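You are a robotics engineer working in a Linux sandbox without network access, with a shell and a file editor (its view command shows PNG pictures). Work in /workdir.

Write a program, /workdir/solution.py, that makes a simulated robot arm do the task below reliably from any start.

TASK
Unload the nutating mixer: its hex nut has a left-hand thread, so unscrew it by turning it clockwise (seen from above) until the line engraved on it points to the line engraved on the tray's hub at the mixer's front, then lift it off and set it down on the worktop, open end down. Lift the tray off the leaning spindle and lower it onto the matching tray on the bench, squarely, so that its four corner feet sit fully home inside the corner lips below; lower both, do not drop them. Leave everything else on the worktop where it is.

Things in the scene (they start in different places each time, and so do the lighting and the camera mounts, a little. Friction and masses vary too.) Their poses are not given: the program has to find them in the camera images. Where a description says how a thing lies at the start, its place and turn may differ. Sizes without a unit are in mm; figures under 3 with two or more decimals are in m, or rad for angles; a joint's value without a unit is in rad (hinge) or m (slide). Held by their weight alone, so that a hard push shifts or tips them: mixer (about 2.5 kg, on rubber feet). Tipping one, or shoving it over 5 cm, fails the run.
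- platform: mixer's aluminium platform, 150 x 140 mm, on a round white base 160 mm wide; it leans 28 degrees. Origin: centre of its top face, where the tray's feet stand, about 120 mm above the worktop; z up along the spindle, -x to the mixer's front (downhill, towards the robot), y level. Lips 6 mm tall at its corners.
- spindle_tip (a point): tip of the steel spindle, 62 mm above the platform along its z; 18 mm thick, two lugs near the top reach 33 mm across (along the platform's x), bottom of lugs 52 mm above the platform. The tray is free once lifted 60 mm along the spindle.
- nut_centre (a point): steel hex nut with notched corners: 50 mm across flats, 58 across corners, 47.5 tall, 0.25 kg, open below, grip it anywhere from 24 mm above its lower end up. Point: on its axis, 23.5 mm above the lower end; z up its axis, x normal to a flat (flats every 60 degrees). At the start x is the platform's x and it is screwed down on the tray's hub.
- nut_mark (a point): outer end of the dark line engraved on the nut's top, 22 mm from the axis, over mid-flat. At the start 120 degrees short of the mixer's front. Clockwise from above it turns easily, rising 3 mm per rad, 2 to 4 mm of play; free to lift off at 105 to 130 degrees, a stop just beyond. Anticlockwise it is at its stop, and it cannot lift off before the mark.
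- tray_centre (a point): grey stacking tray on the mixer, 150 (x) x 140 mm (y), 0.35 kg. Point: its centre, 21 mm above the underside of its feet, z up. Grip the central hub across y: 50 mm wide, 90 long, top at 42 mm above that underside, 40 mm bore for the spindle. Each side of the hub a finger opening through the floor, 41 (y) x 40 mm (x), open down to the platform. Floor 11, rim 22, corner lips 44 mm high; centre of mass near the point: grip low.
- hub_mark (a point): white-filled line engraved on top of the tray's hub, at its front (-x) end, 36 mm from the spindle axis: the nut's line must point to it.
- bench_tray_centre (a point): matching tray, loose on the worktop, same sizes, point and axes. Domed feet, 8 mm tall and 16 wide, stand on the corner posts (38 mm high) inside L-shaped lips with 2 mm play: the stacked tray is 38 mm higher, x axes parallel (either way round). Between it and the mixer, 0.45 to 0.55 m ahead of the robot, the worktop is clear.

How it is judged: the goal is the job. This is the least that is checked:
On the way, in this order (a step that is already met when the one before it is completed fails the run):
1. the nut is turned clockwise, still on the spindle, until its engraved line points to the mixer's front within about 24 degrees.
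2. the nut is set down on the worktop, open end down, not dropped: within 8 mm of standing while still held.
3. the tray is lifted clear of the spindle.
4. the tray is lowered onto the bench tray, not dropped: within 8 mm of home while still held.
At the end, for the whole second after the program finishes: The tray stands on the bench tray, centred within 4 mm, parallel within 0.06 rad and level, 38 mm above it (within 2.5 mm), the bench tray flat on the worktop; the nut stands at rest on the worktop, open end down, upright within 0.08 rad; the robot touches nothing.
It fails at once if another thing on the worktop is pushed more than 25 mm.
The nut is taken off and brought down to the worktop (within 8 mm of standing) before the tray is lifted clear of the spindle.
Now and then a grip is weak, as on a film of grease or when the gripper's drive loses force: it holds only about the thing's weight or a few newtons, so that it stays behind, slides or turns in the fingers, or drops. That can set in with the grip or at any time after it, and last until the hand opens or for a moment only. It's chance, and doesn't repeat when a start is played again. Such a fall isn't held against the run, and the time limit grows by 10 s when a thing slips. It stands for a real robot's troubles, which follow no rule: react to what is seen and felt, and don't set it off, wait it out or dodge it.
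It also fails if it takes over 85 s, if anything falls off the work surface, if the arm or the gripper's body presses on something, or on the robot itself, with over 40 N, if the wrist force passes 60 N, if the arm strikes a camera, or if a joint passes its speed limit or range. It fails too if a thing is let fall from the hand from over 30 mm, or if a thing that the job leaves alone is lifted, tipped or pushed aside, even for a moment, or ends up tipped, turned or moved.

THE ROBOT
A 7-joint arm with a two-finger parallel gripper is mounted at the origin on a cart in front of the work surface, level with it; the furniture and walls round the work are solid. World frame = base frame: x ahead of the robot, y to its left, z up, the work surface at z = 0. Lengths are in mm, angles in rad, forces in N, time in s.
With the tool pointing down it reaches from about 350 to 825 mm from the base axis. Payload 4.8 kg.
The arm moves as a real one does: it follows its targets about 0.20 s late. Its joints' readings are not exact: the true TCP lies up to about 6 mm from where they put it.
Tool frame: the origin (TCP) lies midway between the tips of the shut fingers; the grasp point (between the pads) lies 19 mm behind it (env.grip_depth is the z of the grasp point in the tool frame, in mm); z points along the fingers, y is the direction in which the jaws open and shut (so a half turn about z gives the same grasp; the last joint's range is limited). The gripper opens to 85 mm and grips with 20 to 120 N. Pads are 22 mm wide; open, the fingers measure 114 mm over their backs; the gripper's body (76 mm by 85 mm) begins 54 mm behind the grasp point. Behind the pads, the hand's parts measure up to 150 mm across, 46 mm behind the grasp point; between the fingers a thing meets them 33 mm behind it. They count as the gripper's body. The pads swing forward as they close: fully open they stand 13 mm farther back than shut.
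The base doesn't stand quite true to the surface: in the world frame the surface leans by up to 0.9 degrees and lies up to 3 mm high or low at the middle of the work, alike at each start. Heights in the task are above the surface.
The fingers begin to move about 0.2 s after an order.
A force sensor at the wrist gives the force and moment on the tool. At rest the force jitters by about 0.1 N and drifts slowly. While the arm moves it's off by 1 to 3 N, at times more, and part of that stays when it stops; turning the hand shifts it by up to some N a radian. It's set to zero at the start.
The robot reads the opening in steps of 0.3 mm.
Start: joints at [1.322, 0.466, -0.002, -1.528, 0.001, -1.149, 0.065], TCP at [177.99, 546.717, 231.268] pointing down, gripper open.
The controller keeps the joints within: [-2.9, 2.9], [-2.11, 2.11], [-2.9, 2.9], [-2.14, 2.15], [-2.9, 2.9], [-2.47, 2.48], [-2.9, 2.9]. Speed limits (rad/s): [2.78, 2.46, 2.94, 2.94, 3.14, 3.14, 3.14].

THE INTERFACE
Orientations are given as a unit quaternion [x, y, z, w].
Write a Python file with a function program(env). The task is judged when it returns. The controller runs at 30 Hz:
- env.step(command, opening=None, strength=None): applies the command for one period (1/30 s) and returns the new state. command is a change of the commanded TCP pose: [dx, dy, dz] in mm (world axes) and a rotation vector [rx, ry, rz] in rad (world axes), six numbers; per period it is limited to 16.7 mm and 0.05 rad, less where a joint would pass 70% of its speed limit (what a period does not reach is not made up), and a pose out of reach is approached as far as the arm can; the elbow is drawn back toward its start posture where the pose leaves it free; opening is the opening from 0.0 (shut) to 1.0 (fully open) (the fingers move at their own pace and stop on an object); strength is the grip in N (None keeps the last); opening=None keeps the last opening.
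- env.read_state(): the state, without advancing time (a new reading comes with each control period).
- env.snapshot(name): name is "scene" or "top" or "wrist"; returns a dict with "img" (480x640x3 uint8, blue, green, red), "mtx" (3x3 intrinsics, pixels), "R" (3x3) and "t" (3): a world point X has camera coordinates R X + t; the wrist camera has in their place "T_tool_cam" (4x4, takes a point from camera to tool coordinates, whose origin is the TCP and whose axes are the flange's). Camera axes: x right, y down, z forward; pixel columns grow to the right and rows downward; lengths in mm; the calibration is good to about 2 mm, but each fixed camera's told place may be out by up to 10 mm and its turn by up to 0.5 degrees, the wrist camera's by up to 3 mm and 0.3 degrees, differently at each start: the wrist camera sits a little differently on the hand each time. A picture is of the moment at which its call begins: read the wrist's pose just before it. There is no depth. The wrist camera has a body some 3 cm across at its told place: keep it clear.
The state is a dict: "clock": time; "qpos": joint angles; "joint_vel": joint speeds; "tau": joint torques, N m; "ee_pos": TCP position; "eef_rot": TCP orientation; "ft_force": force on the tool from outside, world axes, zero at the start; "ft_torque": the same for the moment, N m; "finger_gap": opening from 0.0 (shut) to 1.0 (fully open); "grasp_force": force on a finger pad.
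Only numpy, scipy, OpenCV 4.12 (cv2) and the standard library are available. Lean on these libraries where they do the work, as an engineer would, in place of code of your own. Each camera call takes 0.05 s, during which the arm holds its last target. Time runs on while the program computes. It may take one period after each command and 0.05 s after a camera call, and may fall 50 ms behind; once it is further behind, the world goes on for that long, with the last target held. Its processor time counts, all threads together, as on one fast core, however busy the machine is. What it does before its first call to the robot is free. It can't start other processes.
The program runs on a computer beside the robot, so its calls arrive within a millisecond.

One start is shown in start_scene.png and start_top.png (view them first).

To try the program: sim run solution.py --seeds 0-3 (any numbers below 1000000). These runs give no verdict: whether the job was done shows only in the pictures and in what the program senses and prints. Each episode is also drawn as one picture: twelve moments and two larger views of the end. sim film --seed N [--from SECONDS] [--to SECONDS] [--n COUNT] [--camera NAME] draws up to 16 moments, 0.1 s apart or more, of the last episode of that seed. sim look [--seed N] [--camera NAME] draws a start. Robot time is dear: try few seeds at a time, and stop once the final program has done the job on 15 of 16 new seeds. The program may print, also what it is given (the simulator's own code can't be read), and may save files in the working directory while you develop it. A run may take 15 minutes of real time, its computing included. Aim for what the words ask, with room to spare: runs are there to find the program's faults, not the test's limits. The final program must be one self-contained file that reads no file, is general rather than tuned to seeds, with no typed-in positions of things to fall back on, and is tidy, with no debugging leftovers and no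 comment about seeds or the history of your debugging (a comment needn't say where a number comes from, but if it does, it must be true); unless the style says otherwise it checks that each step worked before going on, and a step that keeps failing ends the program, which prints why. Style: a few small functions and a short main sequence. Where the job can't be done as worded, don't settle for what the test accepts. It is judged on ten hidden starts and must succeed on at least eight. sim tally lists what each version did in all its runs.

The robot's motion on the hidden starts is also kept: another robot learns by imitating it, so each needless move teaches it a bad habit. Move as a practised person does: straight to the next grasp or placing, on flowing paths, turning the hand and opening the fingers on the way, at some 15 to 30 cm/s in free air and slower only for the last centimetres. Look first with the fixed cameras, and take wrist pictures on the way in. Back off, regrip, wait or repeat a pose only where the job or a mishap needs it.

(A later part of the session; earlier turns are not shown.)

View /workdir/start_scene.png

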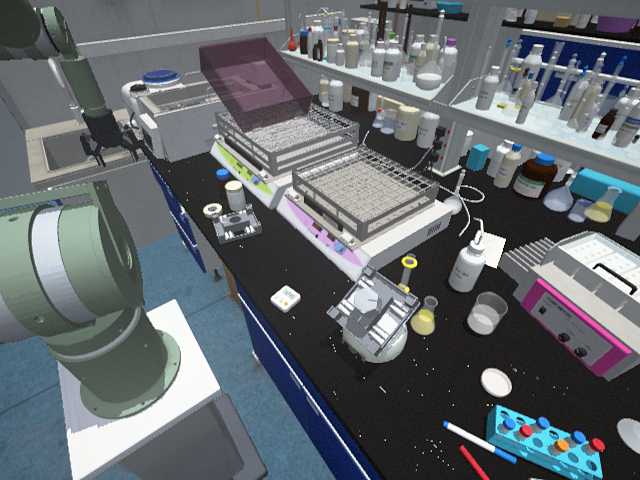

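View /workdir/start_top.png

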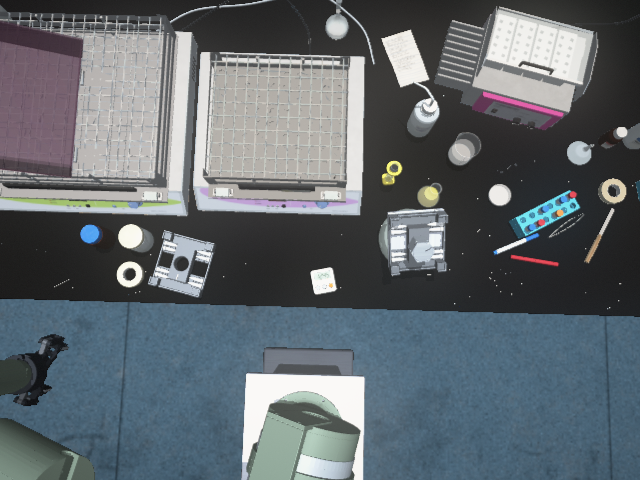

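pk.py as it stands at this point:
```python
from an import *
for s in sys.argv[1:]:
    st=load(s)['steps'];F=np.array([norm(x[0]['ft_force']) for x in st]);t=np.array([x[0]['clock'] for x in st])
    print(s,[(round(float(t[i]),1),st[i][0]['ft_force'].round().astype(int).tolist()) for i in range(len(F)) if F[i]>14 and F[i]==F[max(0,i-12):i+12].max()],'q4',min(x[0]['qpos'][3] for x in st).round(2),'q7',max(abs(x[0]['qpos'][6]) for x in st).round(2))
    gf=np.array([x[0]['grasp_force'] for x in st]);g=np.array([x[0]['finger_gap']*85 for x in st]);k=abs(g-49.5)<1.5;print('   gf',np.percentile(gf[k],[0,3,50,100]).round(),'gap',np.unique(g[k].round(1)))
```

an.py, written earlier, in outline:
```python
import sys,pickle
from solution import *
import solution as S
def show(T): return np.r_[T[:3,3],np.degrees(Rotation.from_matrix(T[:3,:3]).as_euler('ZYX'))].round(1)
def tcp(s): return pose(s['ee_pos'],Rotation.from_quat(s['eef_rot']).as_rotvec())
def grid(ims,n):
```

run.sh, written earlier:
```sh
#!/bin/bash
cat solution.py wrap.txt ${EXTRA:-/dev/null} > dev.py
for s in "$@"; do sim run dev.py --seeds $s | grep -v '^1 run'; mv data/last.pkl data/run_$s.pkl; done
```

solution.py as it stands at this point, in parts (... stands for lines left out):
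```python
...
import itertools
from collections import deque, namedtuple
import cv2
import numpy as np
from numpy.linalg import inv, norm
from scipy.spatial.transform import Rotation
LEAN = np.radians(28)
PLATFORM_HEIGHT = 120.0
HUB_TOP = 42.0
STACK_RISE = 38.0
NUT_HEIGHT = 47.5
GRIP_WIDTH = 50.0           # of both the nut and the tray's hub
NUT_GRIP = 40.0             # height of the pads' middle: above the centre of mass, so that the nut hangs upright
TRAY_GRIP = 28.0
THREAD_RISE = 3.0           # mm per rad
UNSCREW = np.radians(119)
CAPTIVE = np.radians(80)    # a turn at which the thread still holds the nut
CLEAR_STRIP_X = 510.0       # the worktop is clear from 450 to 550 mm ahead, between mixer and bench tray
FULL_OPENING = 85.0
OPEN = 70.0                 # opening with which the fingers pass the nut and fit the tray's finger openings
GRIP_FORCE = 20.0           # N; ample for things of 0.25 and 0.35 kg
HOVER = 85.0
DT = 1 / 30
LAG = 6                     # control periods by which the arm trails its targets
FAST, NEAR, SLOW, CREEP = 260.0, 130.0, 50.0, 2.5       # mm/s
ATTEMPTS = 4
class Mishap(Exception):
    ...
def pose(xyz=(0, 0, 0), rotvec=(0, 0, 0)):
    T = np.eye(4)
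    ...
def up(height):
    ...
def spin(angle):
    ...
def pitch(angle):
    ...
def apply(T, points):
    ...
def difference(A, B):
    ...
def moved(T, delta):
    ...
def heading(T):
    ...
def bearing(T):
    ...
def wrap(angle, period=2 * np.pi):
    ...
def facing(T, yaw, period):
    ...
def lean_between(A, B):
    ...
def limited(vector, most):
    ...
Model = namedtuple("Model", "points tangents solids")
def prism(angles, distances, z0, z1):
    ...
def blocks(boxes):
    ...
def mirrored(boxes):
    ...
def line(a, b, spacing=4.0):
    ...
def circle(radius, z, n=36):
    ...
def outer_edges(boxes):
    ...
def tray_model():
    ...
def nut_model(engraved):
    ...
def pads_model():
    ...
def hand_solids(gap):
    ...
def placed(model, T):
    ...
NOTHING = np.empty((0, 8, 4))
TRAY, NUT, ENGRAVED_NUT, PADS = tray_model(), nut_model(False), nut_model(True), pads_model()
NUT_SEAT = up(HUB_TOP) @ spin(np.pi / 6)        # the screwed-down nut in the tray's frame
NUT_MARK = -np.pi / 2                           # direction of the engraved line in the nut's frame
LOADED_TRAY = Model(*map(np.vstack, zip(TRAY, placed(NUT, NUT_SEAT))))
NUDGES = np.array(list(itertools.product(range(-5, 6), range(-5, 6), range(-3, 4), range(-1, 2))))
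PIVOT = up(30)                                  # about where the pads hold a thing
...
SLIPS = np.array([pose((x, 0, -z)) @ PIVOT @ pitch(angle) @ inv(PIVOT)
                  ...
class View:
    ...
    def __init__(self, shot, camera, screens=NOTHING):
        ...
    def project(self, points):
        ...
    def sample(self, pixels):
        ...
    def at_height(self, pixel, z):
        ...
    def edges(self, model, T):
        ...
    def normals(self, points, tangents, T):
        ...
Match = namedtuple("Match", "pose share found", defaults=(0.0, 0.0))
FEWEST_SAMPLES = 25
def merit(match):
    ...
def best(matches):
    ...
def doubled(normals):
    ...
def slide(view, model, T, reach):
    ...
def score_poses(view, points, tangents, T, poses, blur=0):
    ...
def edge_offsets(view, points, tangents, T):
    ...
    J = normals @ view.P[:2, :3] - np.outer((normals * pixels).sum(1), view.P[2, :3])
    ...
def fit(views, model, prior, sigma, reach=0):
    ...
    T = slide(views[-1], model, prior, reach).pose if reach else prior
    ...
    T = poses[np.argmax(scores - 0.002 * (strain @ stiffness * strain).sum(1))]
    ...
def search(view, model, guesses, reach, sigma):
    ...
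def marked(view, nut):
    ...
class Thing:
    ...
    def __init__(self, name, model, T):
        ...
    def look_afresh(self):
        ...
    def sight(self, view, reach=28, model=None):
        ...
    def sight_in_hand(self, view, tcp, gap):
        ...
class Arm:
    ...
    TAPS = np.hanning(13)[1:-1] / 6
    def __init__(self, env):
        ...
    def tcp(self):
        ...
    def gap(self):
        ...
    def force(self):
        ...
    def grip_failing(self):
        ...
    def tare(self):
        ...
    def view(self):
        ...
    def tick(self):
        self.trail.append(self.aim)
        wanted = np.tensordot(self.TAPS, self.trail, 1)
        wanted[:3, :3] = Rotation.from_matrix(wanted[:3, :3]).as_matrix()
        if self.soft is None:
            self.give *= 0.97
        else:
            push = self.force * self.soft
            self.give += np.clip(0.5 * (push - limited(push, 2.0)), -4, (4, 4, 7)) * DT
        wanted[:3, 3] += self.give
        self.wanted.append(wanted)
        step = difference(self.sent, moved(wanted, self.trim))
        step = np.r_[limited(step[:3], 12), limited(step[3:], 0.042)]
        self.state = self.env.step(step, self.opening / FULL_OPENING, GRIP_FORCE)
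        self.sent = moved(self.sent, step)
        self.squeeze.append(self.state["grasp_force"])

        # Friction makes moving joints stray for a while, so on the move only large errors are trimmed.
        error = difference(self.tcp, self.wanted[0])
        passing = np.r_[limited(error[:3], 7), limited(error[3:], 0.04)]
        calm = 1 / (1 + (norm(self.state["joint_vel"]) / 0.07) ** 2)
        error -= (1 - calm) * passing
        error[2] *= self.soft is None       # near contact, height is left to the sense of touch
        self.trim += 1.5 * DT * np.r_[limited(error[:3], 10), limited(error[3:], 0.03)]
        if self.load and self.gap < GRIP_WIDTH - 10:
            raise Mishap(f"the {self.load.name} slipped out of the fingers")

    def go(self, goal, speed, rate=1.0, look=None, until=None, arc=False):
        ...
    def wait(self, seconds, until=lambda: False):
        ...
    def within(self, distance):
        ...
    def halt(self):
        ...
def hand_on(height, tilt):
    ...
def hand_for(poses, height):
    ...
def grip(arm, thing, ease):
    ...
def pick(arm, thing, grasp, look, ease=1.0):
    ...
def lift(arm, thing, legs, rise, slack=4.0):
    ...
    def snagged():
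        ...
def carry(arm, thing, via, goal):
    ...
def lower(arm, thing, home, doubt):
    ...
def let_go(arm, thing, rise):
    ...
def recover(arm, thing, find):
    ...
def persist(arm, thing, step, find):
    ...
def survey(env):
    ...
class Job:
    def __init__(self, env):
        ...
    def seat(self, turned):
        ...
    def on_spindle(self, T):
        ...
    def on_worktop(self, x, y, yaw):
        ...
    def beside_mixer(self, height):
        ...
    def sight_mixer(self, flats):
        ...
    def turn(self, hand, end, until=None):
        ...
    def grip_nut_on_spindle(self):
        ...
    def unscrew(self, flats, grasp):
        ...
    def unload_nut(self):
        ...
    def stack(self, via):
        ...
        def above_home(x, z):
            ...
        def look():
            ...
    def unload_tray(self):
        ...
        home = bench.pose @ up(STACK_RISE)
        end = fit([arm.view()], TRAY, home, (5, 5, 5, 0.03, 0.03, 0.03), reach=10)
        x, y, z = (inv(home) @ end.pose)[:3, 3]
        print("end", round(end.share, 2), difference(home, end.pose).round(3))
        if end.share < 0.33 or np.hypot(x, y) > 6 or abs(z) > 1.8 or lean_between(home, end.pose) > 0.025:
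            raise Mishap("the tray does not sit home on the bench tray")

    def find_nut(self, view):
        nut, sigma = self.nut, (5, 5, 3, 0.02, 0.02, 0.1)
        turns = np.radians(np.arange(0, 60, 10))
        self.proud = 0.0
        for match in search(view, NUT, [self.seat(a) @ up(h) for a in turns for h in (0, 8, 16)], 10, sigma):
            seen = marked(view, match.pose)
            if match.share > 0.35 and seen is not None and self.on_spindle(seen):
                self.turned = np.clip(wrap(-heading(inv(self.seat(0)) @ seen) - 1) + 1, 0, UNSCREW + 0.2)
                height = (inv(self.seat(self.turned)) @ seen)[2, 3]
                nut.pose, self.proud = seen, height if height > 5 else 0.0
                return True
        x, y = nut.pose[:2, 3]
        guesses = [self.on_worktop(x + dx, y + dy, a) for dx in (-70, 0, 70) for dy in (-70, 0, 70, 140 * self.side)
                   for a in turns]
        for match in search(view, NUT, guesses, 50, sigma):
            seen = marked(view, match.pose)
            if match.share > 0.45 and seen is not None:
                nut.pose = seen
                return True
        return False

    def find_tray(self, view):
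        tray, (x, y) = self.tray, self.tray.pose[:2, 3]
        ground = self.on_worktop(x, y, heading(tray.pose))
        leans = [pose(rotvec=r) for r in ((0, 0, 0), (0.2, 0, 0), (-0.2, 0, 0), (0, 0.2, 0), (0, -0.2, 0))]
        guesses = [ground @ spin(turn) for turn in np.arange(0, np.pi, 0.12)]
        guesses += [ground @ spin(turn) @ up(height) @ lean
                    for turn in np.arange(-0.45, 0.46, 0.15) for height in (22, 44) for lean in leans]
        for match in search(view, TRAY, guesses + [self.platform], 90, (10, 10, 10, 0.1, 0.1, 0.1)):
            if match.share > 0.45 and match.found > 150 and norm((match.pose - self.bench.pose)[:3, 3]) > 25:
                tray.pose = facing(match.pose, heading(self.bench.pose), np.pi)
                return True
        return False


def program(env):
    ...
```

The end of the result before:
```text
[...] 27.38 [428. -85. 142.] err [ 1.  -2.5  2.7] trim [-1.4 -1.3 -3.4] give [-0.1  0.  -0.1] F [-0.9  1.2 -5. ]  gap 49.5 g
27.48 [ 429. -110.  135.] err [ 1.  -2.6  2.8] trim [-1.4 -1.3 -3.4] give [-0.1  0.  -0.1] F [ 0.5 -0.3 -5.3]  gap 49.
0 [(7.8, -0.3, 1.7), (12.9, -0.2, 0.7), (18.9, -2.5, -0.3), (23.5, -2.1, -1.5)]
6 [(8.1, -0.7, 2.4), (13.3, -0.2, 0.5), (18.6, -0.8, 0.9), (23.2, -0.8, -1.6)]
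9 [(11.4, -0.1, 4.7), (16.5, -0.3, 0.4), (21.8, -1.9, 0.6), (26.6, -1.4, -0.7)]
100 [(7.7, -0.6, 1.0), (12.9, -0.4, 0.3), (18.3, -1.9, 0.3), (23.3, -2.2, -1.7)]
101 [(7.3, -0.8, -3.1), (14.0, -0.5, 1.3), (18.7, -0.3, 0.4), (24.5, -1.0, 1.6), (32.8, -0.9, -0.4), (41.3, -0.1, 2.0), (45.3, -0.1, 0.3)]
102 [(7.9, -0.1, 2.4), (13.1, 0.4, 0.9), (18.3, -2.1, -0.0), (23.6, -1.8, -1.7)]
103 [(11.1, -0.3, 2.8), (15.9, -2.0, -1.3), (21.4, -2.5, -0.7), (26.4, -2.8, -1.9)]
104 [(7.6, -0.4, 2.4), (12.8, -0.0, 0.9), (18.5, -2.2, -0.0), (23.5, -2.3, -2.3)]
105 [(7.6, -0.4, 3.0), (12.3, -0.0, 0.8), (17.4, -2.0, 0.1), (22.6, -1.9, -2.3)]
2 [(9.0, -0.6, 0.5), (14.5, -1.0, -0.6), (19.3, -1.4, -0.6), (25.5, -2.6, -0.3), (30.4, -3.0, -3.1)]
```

```bash
cd /workdir && python3 - <<'E'
t=open('tail.py').read()
def rep(a,b):
    global t
    assert t.count(a)==1,a
    t=t.replace(a,b)
rep("limited(error[:3], 7), limited(error[3:], 0.04)","limited(error[:3], 15), limited(error[3:], 0.06)")
rep("        error[2] *= self.soft is None       # near contact, height is left to the sense of touch\n","        if self.soft is not None:       # near contact the trim must not push the hand down\n            error[2] = max(error[2], 0)\n")
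a=t.index("    def find_nut(");b=t.index("    def find_tray(")
t=t[:a]+'''    def find_nut(self, view):
        """Look for the nut on the spindle, where it may lean in the thread's play, and then on the worktop."""
        nut, hub, turns = self.nut, self.platform @ up(HUB_TOP), np.radians(np.arange(0, 131, 10))
        self.proud = 0.0
        guesses = [hub @ pitch(-lean) @ inv(hub) @ self.seat(a) @ up(height)
                   for a in turns for lean in (0, 0.13) for height in (0, 10)]
        for match in search(view, ENGRAVED_NUT, guesses, 10, (5, 5, 3, 0.06, 0.06, 0.1)):
            seen = marked(view, match.pose)
            if match.share > 0.35 and seen is not None and self.on_spindle(seen):
                self.turned = np.clip(wrap(-heading(inv(self.seat(0)) @ seen) - 1) + 1, 0, UNSCREW + 0.2)
                height = (inv(self.seat(self.turned)) @ seen)[2, 3]
                nut.pose, self.proud = seen, height if height > 5 else 0.0
                return True
        x, y = nut.pose[:2, 3]
        guesses = [self.on_worktop(x + dx, y + dy, a)
                   for dx in (-70, 0, 70) for dy in (-70, 0, 70, 140 * self.side) for a in turns[:6]]
        for match in search(view, NUT, guesses, 50, (5, 5, 3, 0.02, 0.02, 0.1)):
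            seen = marked(view, match.pose)
            if match.share > 0.45 and seen is not None:
                nut.pose = seen
                return True
        return False

'''+t[b:]
open('tail.py','w').write(t)
E
./run.sh 6 103 100 9; python3 pk.py 6 103 100 9; python3 - <<'E'
from an import *
for s in [6,103,100,9]:
    st=load(s)['steps'];print(s,[ (round(b[0]['clock'],1),b[4][:3].round(1).tolist(),(b[0]['ee_pos']-b[3][:3,3]).round(1).tolist()) for a,b in zip(st,st[1:]) if a[7] and not b[7]][1::2])
    print('   ',[round(float(f[5][1]),2) for f in load(s)['fits'] if f[6][1]==1.5])
E
```

```text
seed 6: ran (26.84 s, 0.28 s of it while the program computed)
  peaks (forces smoothed over 0.04 s; joint_speed as a share of its limit): {'wrist_N': 26.68, 'joint_speed': 0.38}
  printed:
    nut 0.7 0.68 [ 0.85  0.38  0.48  0.01  0.   -0.  ]
    tray -0.1 [-0.07 -0.02 -0.08 -0.   -0.   -0.  ]
    end 0.68 [ 0.005  0.4   -0.208  0.002  0.002  0.002]
    the nut stands on the worktop and the tray is stacked
seed 6 drawn, picture: /workdir/pics/film_48_6.png
seed 103: ran (30.2 s, 0.38 s of it while the program computed)
  peaks (forces smoothed over 0.04 s; joint_speed as a share of its limit): {'wrist_N': 17.47, 'joint_speed': 0.46}
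  printed:
    nut 0.1 0.79 [ 0.7  -0.13  0.07 -0.    0.01 -0.  ]
    tray -0.6 [ 0.19  0.11 -0.63  0.   -0.    0.  ]
    end 0.65 [-0.367  0.219 -0.716  0.004  0.005  0.   ]
    the nut stands on the worktop and the tray is stacked
seed 103 drawn, picture: /workdir/pics/film_49_103.png
seed 100: ran (26.41 s, 0.34 s of it while the program computed)
  peaks (forces smoothed over 0.04 s; joint_speed as a share of its limit): {'wrist_N': 17.36, 'joint_speed': 0.59}
  printed:
    nut 1.2 0.55 [0.63 0.34 3.43 0.01 0.02 0.01]
    tray 0.1 [-0.89  0.18  0.14  0.    0.   -0.  ]
    end 0.62 [-8.800e-01  4.330e-01  1.068e+00 -1.000e-03 -0.000e+00 -2.000e-03]
    the nut stands on the worktop and the tray is stacked
seed 100 drawn, picture: /workdir/pics/film_50_100.png
seed 9: ran (43.33 s, 1.36 s of it while the program computed)
  peaks (forces smoothed over 0.04 s; joint_speed as a share of its limit): {'wrist_N': 20.57, 'joint_speed': 0.4}
  printed:
    nut 0.2 0.78 [ 0.84  0.21  0.68 -0.01  0.01  0.  ]
    tray 2.0 [-0.16 -0.37  2.03 -0.    0.    0.  ]
    the tray landed on the lips
    the bench tray is hidden from the wrist camera: going by the earlier pictures
    tray 2.2 [ 0.52  0.01  2.21 -0.   -0.    0.  ]
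    end 0.56 [ 9.700e-02 -2.160e-01  2.016e+00 -1.000e-02  2.000e-03 -2.000e-03]
    31.3 s: the tray does not sit home on the bench tray
    tray 0.6 [-0.18  0.06  0.64 -0.    0.    0.  ]
    end 0.57 [0.148 1.354 0.384 0.014 0.007 0.005]
    the nut stands on the worktop and the tray is stacked
seed 9 drawn, picture: /workdir/pics/film_51_9.png
6 [(4.1, [12, -6, 25])] q4 -2.12 q7 0.98
   gf [ 0. 21. 22. 26.] gap [49.5 50.2]
103 [(6.8, [6, 0, -15]), (20.4, [-1, -2, 18])] q4 -2.12 q7 2.17
   gf [ 0. 21. 22. 25.] gap [49.5 50.2]
100 [(4.1, [7, 9, 13]), (24.2, [-5, 5, 19])] q4 -2.12 q7 1.7
   gf [ 0. 21. 22. 26.] gap [49.5 50.2]
9 [(10.1, [-14, -1, 20])] q4 -1.9 q7 1.83
   gf [ 0. 21. 22. 27.] gap [49.5 50.2]
6 [(13.4, [-0.2, -0.4, 0.3], [0.3, 0.0, 1.3]), (24.4, [-0.1, -0.4, 0.3], [-0.0, 0.0, 0.8])]
    [0.66, 0.66, 0.66, 0.64, 0.7, 0.5, 0.51, 0.5, 0.55, 0.52, 0.51, 0.52]
103 [(16.2, [-0.2, -0.4, 0.0], [0.1, 0.0, 0.8]), (27.8, [-0.4, -0.5, -0.1], [0.2, 0.1, 0.8])]
    [0.62, 0.58, 0.61, 0.72, 0.74, 0.57, 0.55, 0.48, 0.48, 0.59, 0.59, 0.59, 0.58]
100 [(12.9, [-0.1, -0.3, 0.3], [0.1, 0.1, 1.0]), (24.0, [-0.2, -0.5, -0.0], [-0.9, 0.2, -1.0])]
    [0.66, 0.65, 0.65, 0.64, 0.73, 0.5, 0.55, 0.53, 0.46, 0.46, 0.52, 0.51, 0.5]
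9 [(16.1, [-0.1, -0.4, 0.1], [0.2, 0.0, 0.8]), (26.3, [-0.2, -0.5, 0.1], [-0.1, -0.3, 0.9]), (36.6, [0.5, -1.1, 0.3], [-0.0, -0.6, 2.4])]
    [0.61, 0.59, 0.61, 0.74, 0.74, 0.51, 0.59, 0.56, 0.48, 0.58, 0.55, 0.48, 0.42, 0.42, 0.5, 0.48, 0.49, 0.37, 0.37, 0.4, 0.4, 0.4, 0.4, 0.5, 0.6, 0.57, 0.53]
```

```bash
cd /workdir && python3 an.py 9 f 0 5 | cut -c1-120;python3 an.py 9 f 22 44 | cut -c1-120; for a in "25.6 26.7" "28.7 30"; do python3 an.py 9 s $a 3 | cut -c1-165; done
```

View /workdir/a.png

```text
0 0.0 TRAY 0.54 323 [537.7 112.2  -0.   14.    0.    0. ] d [ 1.4 -0.3 -0.   0.   0.   4.5]
0 0.0 TRAY 0.68 407 [539.8 113.6   0.   16.6   0.   -0. ] d [ 2.1  1.4  0.  -0.  -0.   2.6]
0 0.0 TRAY 0.68 382 [539.8 113.8  -0.   17.4   0.    0. ] d [ 0.7  1.3 -0.   0.   0.  -3.2]
0 0.0 TRAY 0.68 384 [539.8 113.9  -0.   16.9   0.    0. ] d [-0.   0.  -0.   0.   0.  -0.5]
0 0.0 TRAY 0.69 416 [539.8 113.7   0.   16.6   0.   -0. ] d [ 0.8  1.2  0.  -0.   0.   1.2]
0 0.0 TRAY 0.68 384 [539.8 113.8   0.   16.9   0.    0. ] d [-0.   0.1  0.   0.   0.   0.3]
0 0.0 TRAY 0.69 406 [539.8 113.9   0.   16.8   0.   -0. ] d [ 0.7  1.4  0.  -0.   0.   0.6]
0 0.0 TRAY 0.69 385 [539.8 113.9   0.   16.9   0.   -0. ] d [ 0.   0.  -0.   0.   0.   0.1]
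1 0.3 PADS 0.91 109 [-0.6  0.3  0.2 -0.   0.   0. ] d [-0.6  0.3  0.2  0.   0.  -0. ]
2 3.05 TRAY 0.63 314 [526.4 109.3  -5.9  16.8   0.7   0.5] d [-13.4  -4.4  -5.9   0.3   0.8   0.2]
3 4.43 LOADED_TRAY 0.58 297 [ 556.1 -295.3  111.9    9.3  -27.3    0.1] d [-11.4  -4.5  -8.1  -0.    0.7  -0.2]
4 4.85 LOADED_TRAY 0.56 642 [ 556.6 -294.3  112.8    9.4  -27.6    0.6] d [ 0.6  1.   0.8  0.4 -0.2  0.3]
4 4.85 LOADED_TRAY 0.55 644 [ 556.6 -294.3  112.7    9.4  -27.6    0.5] d [ 0.6  1.   0.8  0.4 -0.2  0.3]
16 22.98 TRAY 0.48 151 [499.3  10.2 134.   15.1  -3.3   0.1] d [-0.  -0.   0.4 -0.1  0.3  0.1]
16 22.98 TRAY 0.33 75 [524.  112.7  -8.8  16.8   0.7   0.9] d [-2.4  3.4 -2.9  0.4  0.1 -0. ]
17 23.47 TRAY 0.58 181 [490.3  90.7  91.   16.6   0.8   0.5] d [-0.1  0.  -0.3  0.1 -0.2 -0.1]
17 23.47 TRAY 0.28 115 [525.7 110.9  -6.   16.7   0.4   0.7] d [ 1.7 -1.8  2.8 -0.1 -0.3 -0. ]
17 23.47 TRAY 0.27 111 [525.7 110.8  -5.9  16.7   0.4   0.7] d [ 1.7 -1.8  2.9 -0.1 -0.3 -0. ]
18 23.95 TRAY 0.55 172 [508.  104.1  61.1  17.    0.7   0.6] d [ 0. -0. -0.  0. -0.  0.]
18 23.95 TRAY 0.27 144 [525.8 110.4  -6.3  16.8   0.5   0.2] d [ 1.8 -2.3  2.5 -0.6 -0.3  0. ]
18 23.95 TRAY 0.28 150 [526.  110.5  -5.6  16.6  -0.1   0.5] d [ 2.  -2.2  3.1 -0.1 -0.8 -0.1]
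19 24.17 TRAY 0.48 151 [513.5 107.8  52.4  16.9   0.9   0.8] d [-0.1 -0.   0.1 -0.1  0.1 -0. ]
19 24.17 TRAY 0.25 164 [526.6 110.8  -7.1  17.2   0.    1. ] d [ 2.6 -1.9  1.6  0.3 -0.6  0.5]
19 24.17 TRAY 0.26 171 [523.5 110.   -7.4  17.5  -0.2   0.9] d [-0.6 -2.7  1.3  0.2 -0.8  0.7]
20 26.92 TRAY 0.42 130 [523.6 111.9  45.1  17.    0.6   0.9] d [ 0.3 -0.  -0.   0.  -0.2  0.2]
20 26.92 TRAY 0.42 130 [523.6 111.9  45.1  17.    0.6   0.9] d [ 0.3 -0.  -0.   0.  -0.2  0.2]
20 26.92 TRAY 0.66 34 [525.  109.6  -6.2  16.7   0.7   0.8] d [ 1.  -3.1  2.6 -0.  -0.  -0.1]
21 27.37 TRAY 0.5 158 [496.8 102.8  87.6  17.   -0.2   0.8] d [ 0.2  0.1  0.1 -0.  -0.1  0. ]
21 27.37 TRAY 0.33 114 [525.2 109.9  -6.3  16.7   0.8   0.3] d [ 1.2 -2.8  2.5 -0.6 -0.1 -0.1]
22 27.85 TRAY 0.48 151 [503.2 106.9  56.1  16.9   1.3   0.9] d [-0.2 -0.  -0.1  0.   0.1 -0.1]
22 27.85 TRAY 0.32 132 [524.9 109.8  -6.6  16.8   0.6   0.3] d [ 0.9 -2.9  2.2 -0.6 -0.2  0.1]
23 28.07 TRAY 0.49 153 [512.6 109.   51.9  16.8   0.8   1. ] d [ 0.2 -0.   0.   0.  -0.1  0.1]
23 28.07 TRAY 0.21 89 [510.7  95.  -12.4  16.7   1.3   0.3] d [-13.3 -17.7  -3.6  -0.8   0.5  -0. ]
24 31.32 TRAY 0.56 283 [524.7 112.   31.3  16.6   0.9   0.4] d [ 0.1 -0.2  2.  -0.6  0.1 -0.1]
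25 32.1 TRAY 0.27 149 [527.2 110.6  36.2  18.6   0.4 -12.2] d [-0.9  1.6 -3.7 -1.2 -0.7  0.2]
25 32.1 TRAY 0.29 160 [527.1 110.3  34.2  18.4   0.3 -12.1] d [-0.1 -0.3 -2.   0.2 -0.  -0.2]
25 32.1 TRAY 0.31 145 [516.1 111.7  14.2  17.   11.6   1. ] d [-2.4  1.5 -3.7  0.5 -0.1 -0. ]
25 32.1 TRAY 0.31 148 [516.2 111.8  14.3  17.   11.8   0.8] d [ 0.1  0.   0.1 -0.2  0.2  0.1]
25 32.1 TRAY 0.39 201 [520.  112.9  25.5  16.6   0.6   1. ] d [ 1.6  2.2  7.6  0.4  0.3 -0.2]
25 32.1 TRAY 0.57 291 [524.7 112.1  30.9  16.7   0.9   0.4] d [ 4.7 -0.9  5.4 -0.7  0.2  0.1]
25 32.1 TRAY 0.52 261 [525.  112.2  31.4  16.6   0.9   0.5] d [-3.8 -0.  -8.6 -0.2  0.5 -0.2]
25 32.1 TRAY 0.57 294 [524.7 112.1  31.   16.6   1.    0.4] d [-0.2 -0.1 -0.4 -0.1  0.1  0.1]
26 33.29 TRAY 0.57 292 [524.7 112.1  31.   16.7   1.    0.3] d [-0.1 -0.  -0.  -0.1  0.   0.1]
27 33.67 TRAY 0.57 584 [524.7 112.   31.   16.7   1.    0.3] d [ 0.  -0.   0.  -0.1 -0.   0. ]
27 33.67 TRAY 0.57 584 [524.7 112.   31.   16.7   1.    0.3] d [ 0.  -0.   0.  -0.1 -0.   0. ]
28 35.33 TRAY 0.37 115 [524.6 113.   30.8  16.9   0.6   0.3] d [ 0.1  0.2 -0.2  0.1 -0.4  0.1]
28 35.33 TRAY 0.37 115 [524.6 113.   30.8  16.9   0.6   0.3] d [ 0.1  0.2 -0.2  0.1 -0.4  0.1]
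29 35.81 TRAY 0.4 127 [520.  111.8  31.3  17.    0.9   0.3] d [ 0.3  0.  -0.   0.2 -0.4  0.1]
29 35.81 TRAY 0.4 127 [520.  111.8  31.3  17.    0.9   0.3] d [ 0.3  0.  -0.   0.2 -0.4  0.1]
30 36.19 TRAY 0.4 124 [526.7 114.6  51.   16.9   0.3   0.4] d [-0.1  0.  -0.1 -0.   0.1 -0.1]
30 36.19 TRAY 0.4 124 [526.7 114.6  51.   16.9   0.3   0.4] d [-0.1  0.  -0.1 -0.   0.1 -0.1]
31 36.74 TRAY 0.5 157 [528.2 111.3  92.5  16.6   0.4   0.3] d [-0.1  0.  -0.1  0.   0.1 -0.1]
31 36.74 TRAY 0.0 0 [524.  112.7  -8.8  16.8   0.7   0.9] d [0. 0. 0. 0. 0. 0.]
32 37.23 TRAY 0.6 189 [495.5  99.8  89.8  16.5   0.6   0.7] d [-0.1  0.  -0.   0.   0.  -0.1]
32 37.23 TRAY 0.4 99 [518.8 109.8  -6.4  16.8   0.6   0.1] d [-5.2 -2.8  2.3 -0.7 -0.3  0. ]
33 37.71 TRAY 0.57 180 [502.3 105.3  58.4  16.4   0.9   0.7] d [ 0. -0. -0.  0.  0.  0.]
33 37.71 TRAY 0.37 119 [521.6 110.6  -6.4  16.6   0.2   0. ] d [ 2.8  0.8 -0.  -0.  -0.4 -0.2]
33 37.71 TRAY 0.37 119 [521.6 110.6  -6.4  16.6   0.2   0. ] d [ 2.8  0.8 -0.  -0.  -0.4 -0.2]
34 37.92 TRAY 0.53 167 [510.3 106.7  55.3  16.6   0.6   0.3] d [-0.  -0.   0.1 -0.   0.   0. ]
34 37.92 TRAY 0.37 184 [518.5 109.9  -7.   16.9   0.8  -0.5] d [-3.  -0.7 -0.6 -0.7  0.4  0.3]
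35 41.98 TRAY 0.57 290 [519.1 111.7  31.3  17.2   1.    0.4] d [0.1 1.4 0.4 0.8 0.4 0.3]
25.68 [525. 111.  42.] err [-0.4 -0.6  0.8] trim [-0.1 -0.8  0.1] give [-0.   0.   0.1] F [0.2 0.2 0.1] M [-0.01  0.02  0.01] gap 49.5 gf 22 S [-0.01 -1.79 -0.71 -0.
25.78 [526. 112.  42.] err [ 0.3 -0.3  1. ] trim [-0.1 -0.7  0.1] give [-0.   0.   0.1] F [ 0.1 -0.2  0.3] M [-0.01 -0.02  0.01] gap 49.5 gf 22 S [-0.01 -1.78 -0.71 
25.88 [526. 112.  41.] err [ 0.5 -0.2  1. ] trim [-0.2 -0.7  0.1] give [-0.   0.   0.1] F [ 0.3 -0.3 -0. ] M [-0.01 -0.03  0.01] gap 49.5 gf 22 S [-0.01 -1.78 -0.71 
25.98 [525. 112.  41.] err [ 0.2 -0.2  0.8] trim [-0.2 -0.6  0.1] give [-0.   0.   0.1] F [0.4 0.1 0.3] M [-0.01 -0.01  0.02] gap 49.5 gf 22 S [-0.01 -1.78 -0.71 -0.
26.08 [525. 112.  41.] err [-0.  -0.3  0.7] trim [-0.3 -0.6  0.1] give [-0.   0.   0.1] F [ 0.4 -0.3  0.3] M [-0.07 -0.05  0.01] gap 49.5 gf 22 S [-0.01 -1.78 -0.71 
26.18 [525. 112.  40.] err [-0.1 -0.3  0.7] trim [-0.2 -0.6  0.1] give [-0.   0.   0.1] F [ 1.4 -0.   3.7] M [-0.15 -0.2   0.04] gap 49.5 gf 22 S [-0.01 -1.78 -0.71 
26.28 [525. 112.  40.] err [-0.1 -0.3  0.9] trim [-0.2 -0.5  0.1] give [0. 0. 0.] F [ 0.2 -0.3  5.5] M [-0.36 -0.01  0.03] gap 49.5 gf 22  [-0.01 -1.78 -0.71 -0.05]
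26.38 [525. 112.  40.] err [ 0.2 -0.3  1.2] trim [-0.2 -0.5  0. ] give [0. 0. 0.] F [-1.1 -1.3  4.8] M [-0.5  0.2 -0. ] gap 49.5 gf 22  [-0.01 -1.78 -0.71 -0.05]
26.48 [526. 112.  40.] err [ 0.4 -0.2  0.9] trim [-0.3 -0.4 -0.2] give [0. 0. 0.] F [-0.2 -1.1  3.4] M [-0.47  0.1   0.01] gap 49.5 gf 22  [-0.02 -1.78 -0.71 -0.05]
26.58 [526. 112.  41.] err [0.6 0.  0.3] trim [-0.3 -0.4 -0.3] give [0. 0. 0.] F [-0.  -0.9  1.1] M [-0.3   0.07  0.04] gap 49.5 gf 22  [-0.02 -1.78 -0.71 -0.05]
26.68 [525. 112.  41.] err [-0.4 -0.1 -1.8] trim [-0.4 -0.4 -0.3] give [0. 0. 0.] F [ 0.7 -0.5 -0.4] M [-0.04 -0.02  0.  ] gap 49.5 gf 22  [-0.02 -1.78 -0.71 -0.05]
28.78 [525. 112.  47.] err [-0.2 -0.3  0.6] trim [-0.2 -0.6  0. ] give [0. 0. 0.] F [0.7 0.3 0.8] M [-0.01 -0.03  0.01] gap 49.5 gf 22 S [-0.03 -1.77 -0.73 -0.05]
28.88 [525. 112.  46.] err [ 0.3 -0.2  1.1] trim [-0.2 -0.6  0. ] give [0. 0. 0.] F [ 0.5 -0.3  0.2] M [-0.   -0.03  0.02] gap 49.5 gf 22 S [-0.03 -1.77 -0.73 -0.05]
28.98 [525. 112.  45.] err [ 0.5 -0.2  1.1] trim [-0.3 -0.6  0. ] give [0. 0. 0.] F [ 0.5 -0.1 -0.2] M [-0.   -0.02  0.01] gap 49.5 gf 22 S [-0.03 -1.77 -0.73 -0.05]
29.08 [525. 112.  44.] err [ 0.5 -0.3  0.9] trim [-0.3 -0.5  0. ] give [0. 0. 0.] F [0.9 0.1 0.3] M [-0.01 -0.01  0.01] gap 49.5 gf 22 S [-0.03 -1.77 -0.72 -0.05]
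29.18 [525. 112.  43.] err [ 0.3 -0.4  0.6] trim [-0.4 -0.5  0. ] give [0. 0. 0.] F [0.8 0.1 0.4] M [-0.01 -0.01  0.01] gap 49.5 gf 22 S [-0.03 -1.77 -0.72 -0.05]
29.28 [525. 112.  42.] err [ 0.3 -0.4  0.5] trim [-0.4 -0.4  0. ] give [0. 0. 0.] F [0.7 0.2 0.2] M [-0.01 -0.01  0.  ] gap 49.5 gf 22 S [-0.03 -1.77 -0.72 -0.05]
29.38 [525. 112.  42.] err [ 0.5 -0.4  0.6] trim [-0.5 -0.4  0. ] give [0. 0. 0.] F [0.7 0.1 0.7] M [-0.01 -0.01  0.01] gap 49.5 gf 22 S [-0.03 -1.77 -0.72 -0.05]
29.48 [525. 112.  42.] err [ 0.7 -0.3  0.9] trim [-0.6 -0.3  0. ] give [0. 0. 0.] F [ 0.6 -0.1  0.4] M [-0.   -0.01  0.01] gap 49.5 gf 22 S [-0.03 -1.77 -0.72 -0.05]
29.58 [526. 112.  42.] err [0.8 0.1 1.1] trim [-0.7 -0.3  0. ] give [0. 0. 0.] F [ 0.8 -0.8  0.8] M [-0.   -0.    0.03] gap 49.5 gf 22 S [-0.03 -1.77 -0.72 -0.05]
29.68 [525. 112.  42.] err [0.8 0.3 1.2] trim [-0.8 -0.3  0. ] give [0. 0. 0.] F [ 1.  -0.6  1.2] M [-0.02 -0.01  0.04] gap 49.5 gf 22 S [-0.03 -1.77 -0.72 -0.05]
29.78 [525. 112.  41.] err [ 0.6 -0.1  1.1] trim [-0.9 -0.3  0. ] give [0. 0. 0.] F [ 0.9 -0.3  1. ] M [-0.03 -0.01  0.02] gap 49.5 gf 22 S [-0.03 -1.77 -0.72 -0.05]
29.88 [525. 112.  41.] err [ 0.5 -0.2  0.9] trim [-1.  -0.3  0. ] give [0. 0. 0.] F [ 0.8 -0.6  1. ] M [-0.07 -0.03  0.02] gap 49.5 gf 22 S [-0.03 -1.77 -0.72 -0.05]
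29.98 [525. 112.  41.] err [ 0.5 -0.3  1. ] trim [-1.  -0.3  0. ] give [0. 0. 0.] F [ 0.4 -0.2  2.1] M [-0.08 -0.04  0.05] gap 49.5 gf 22 S [-0.03 -1.77 -0.72 -0.05]
```

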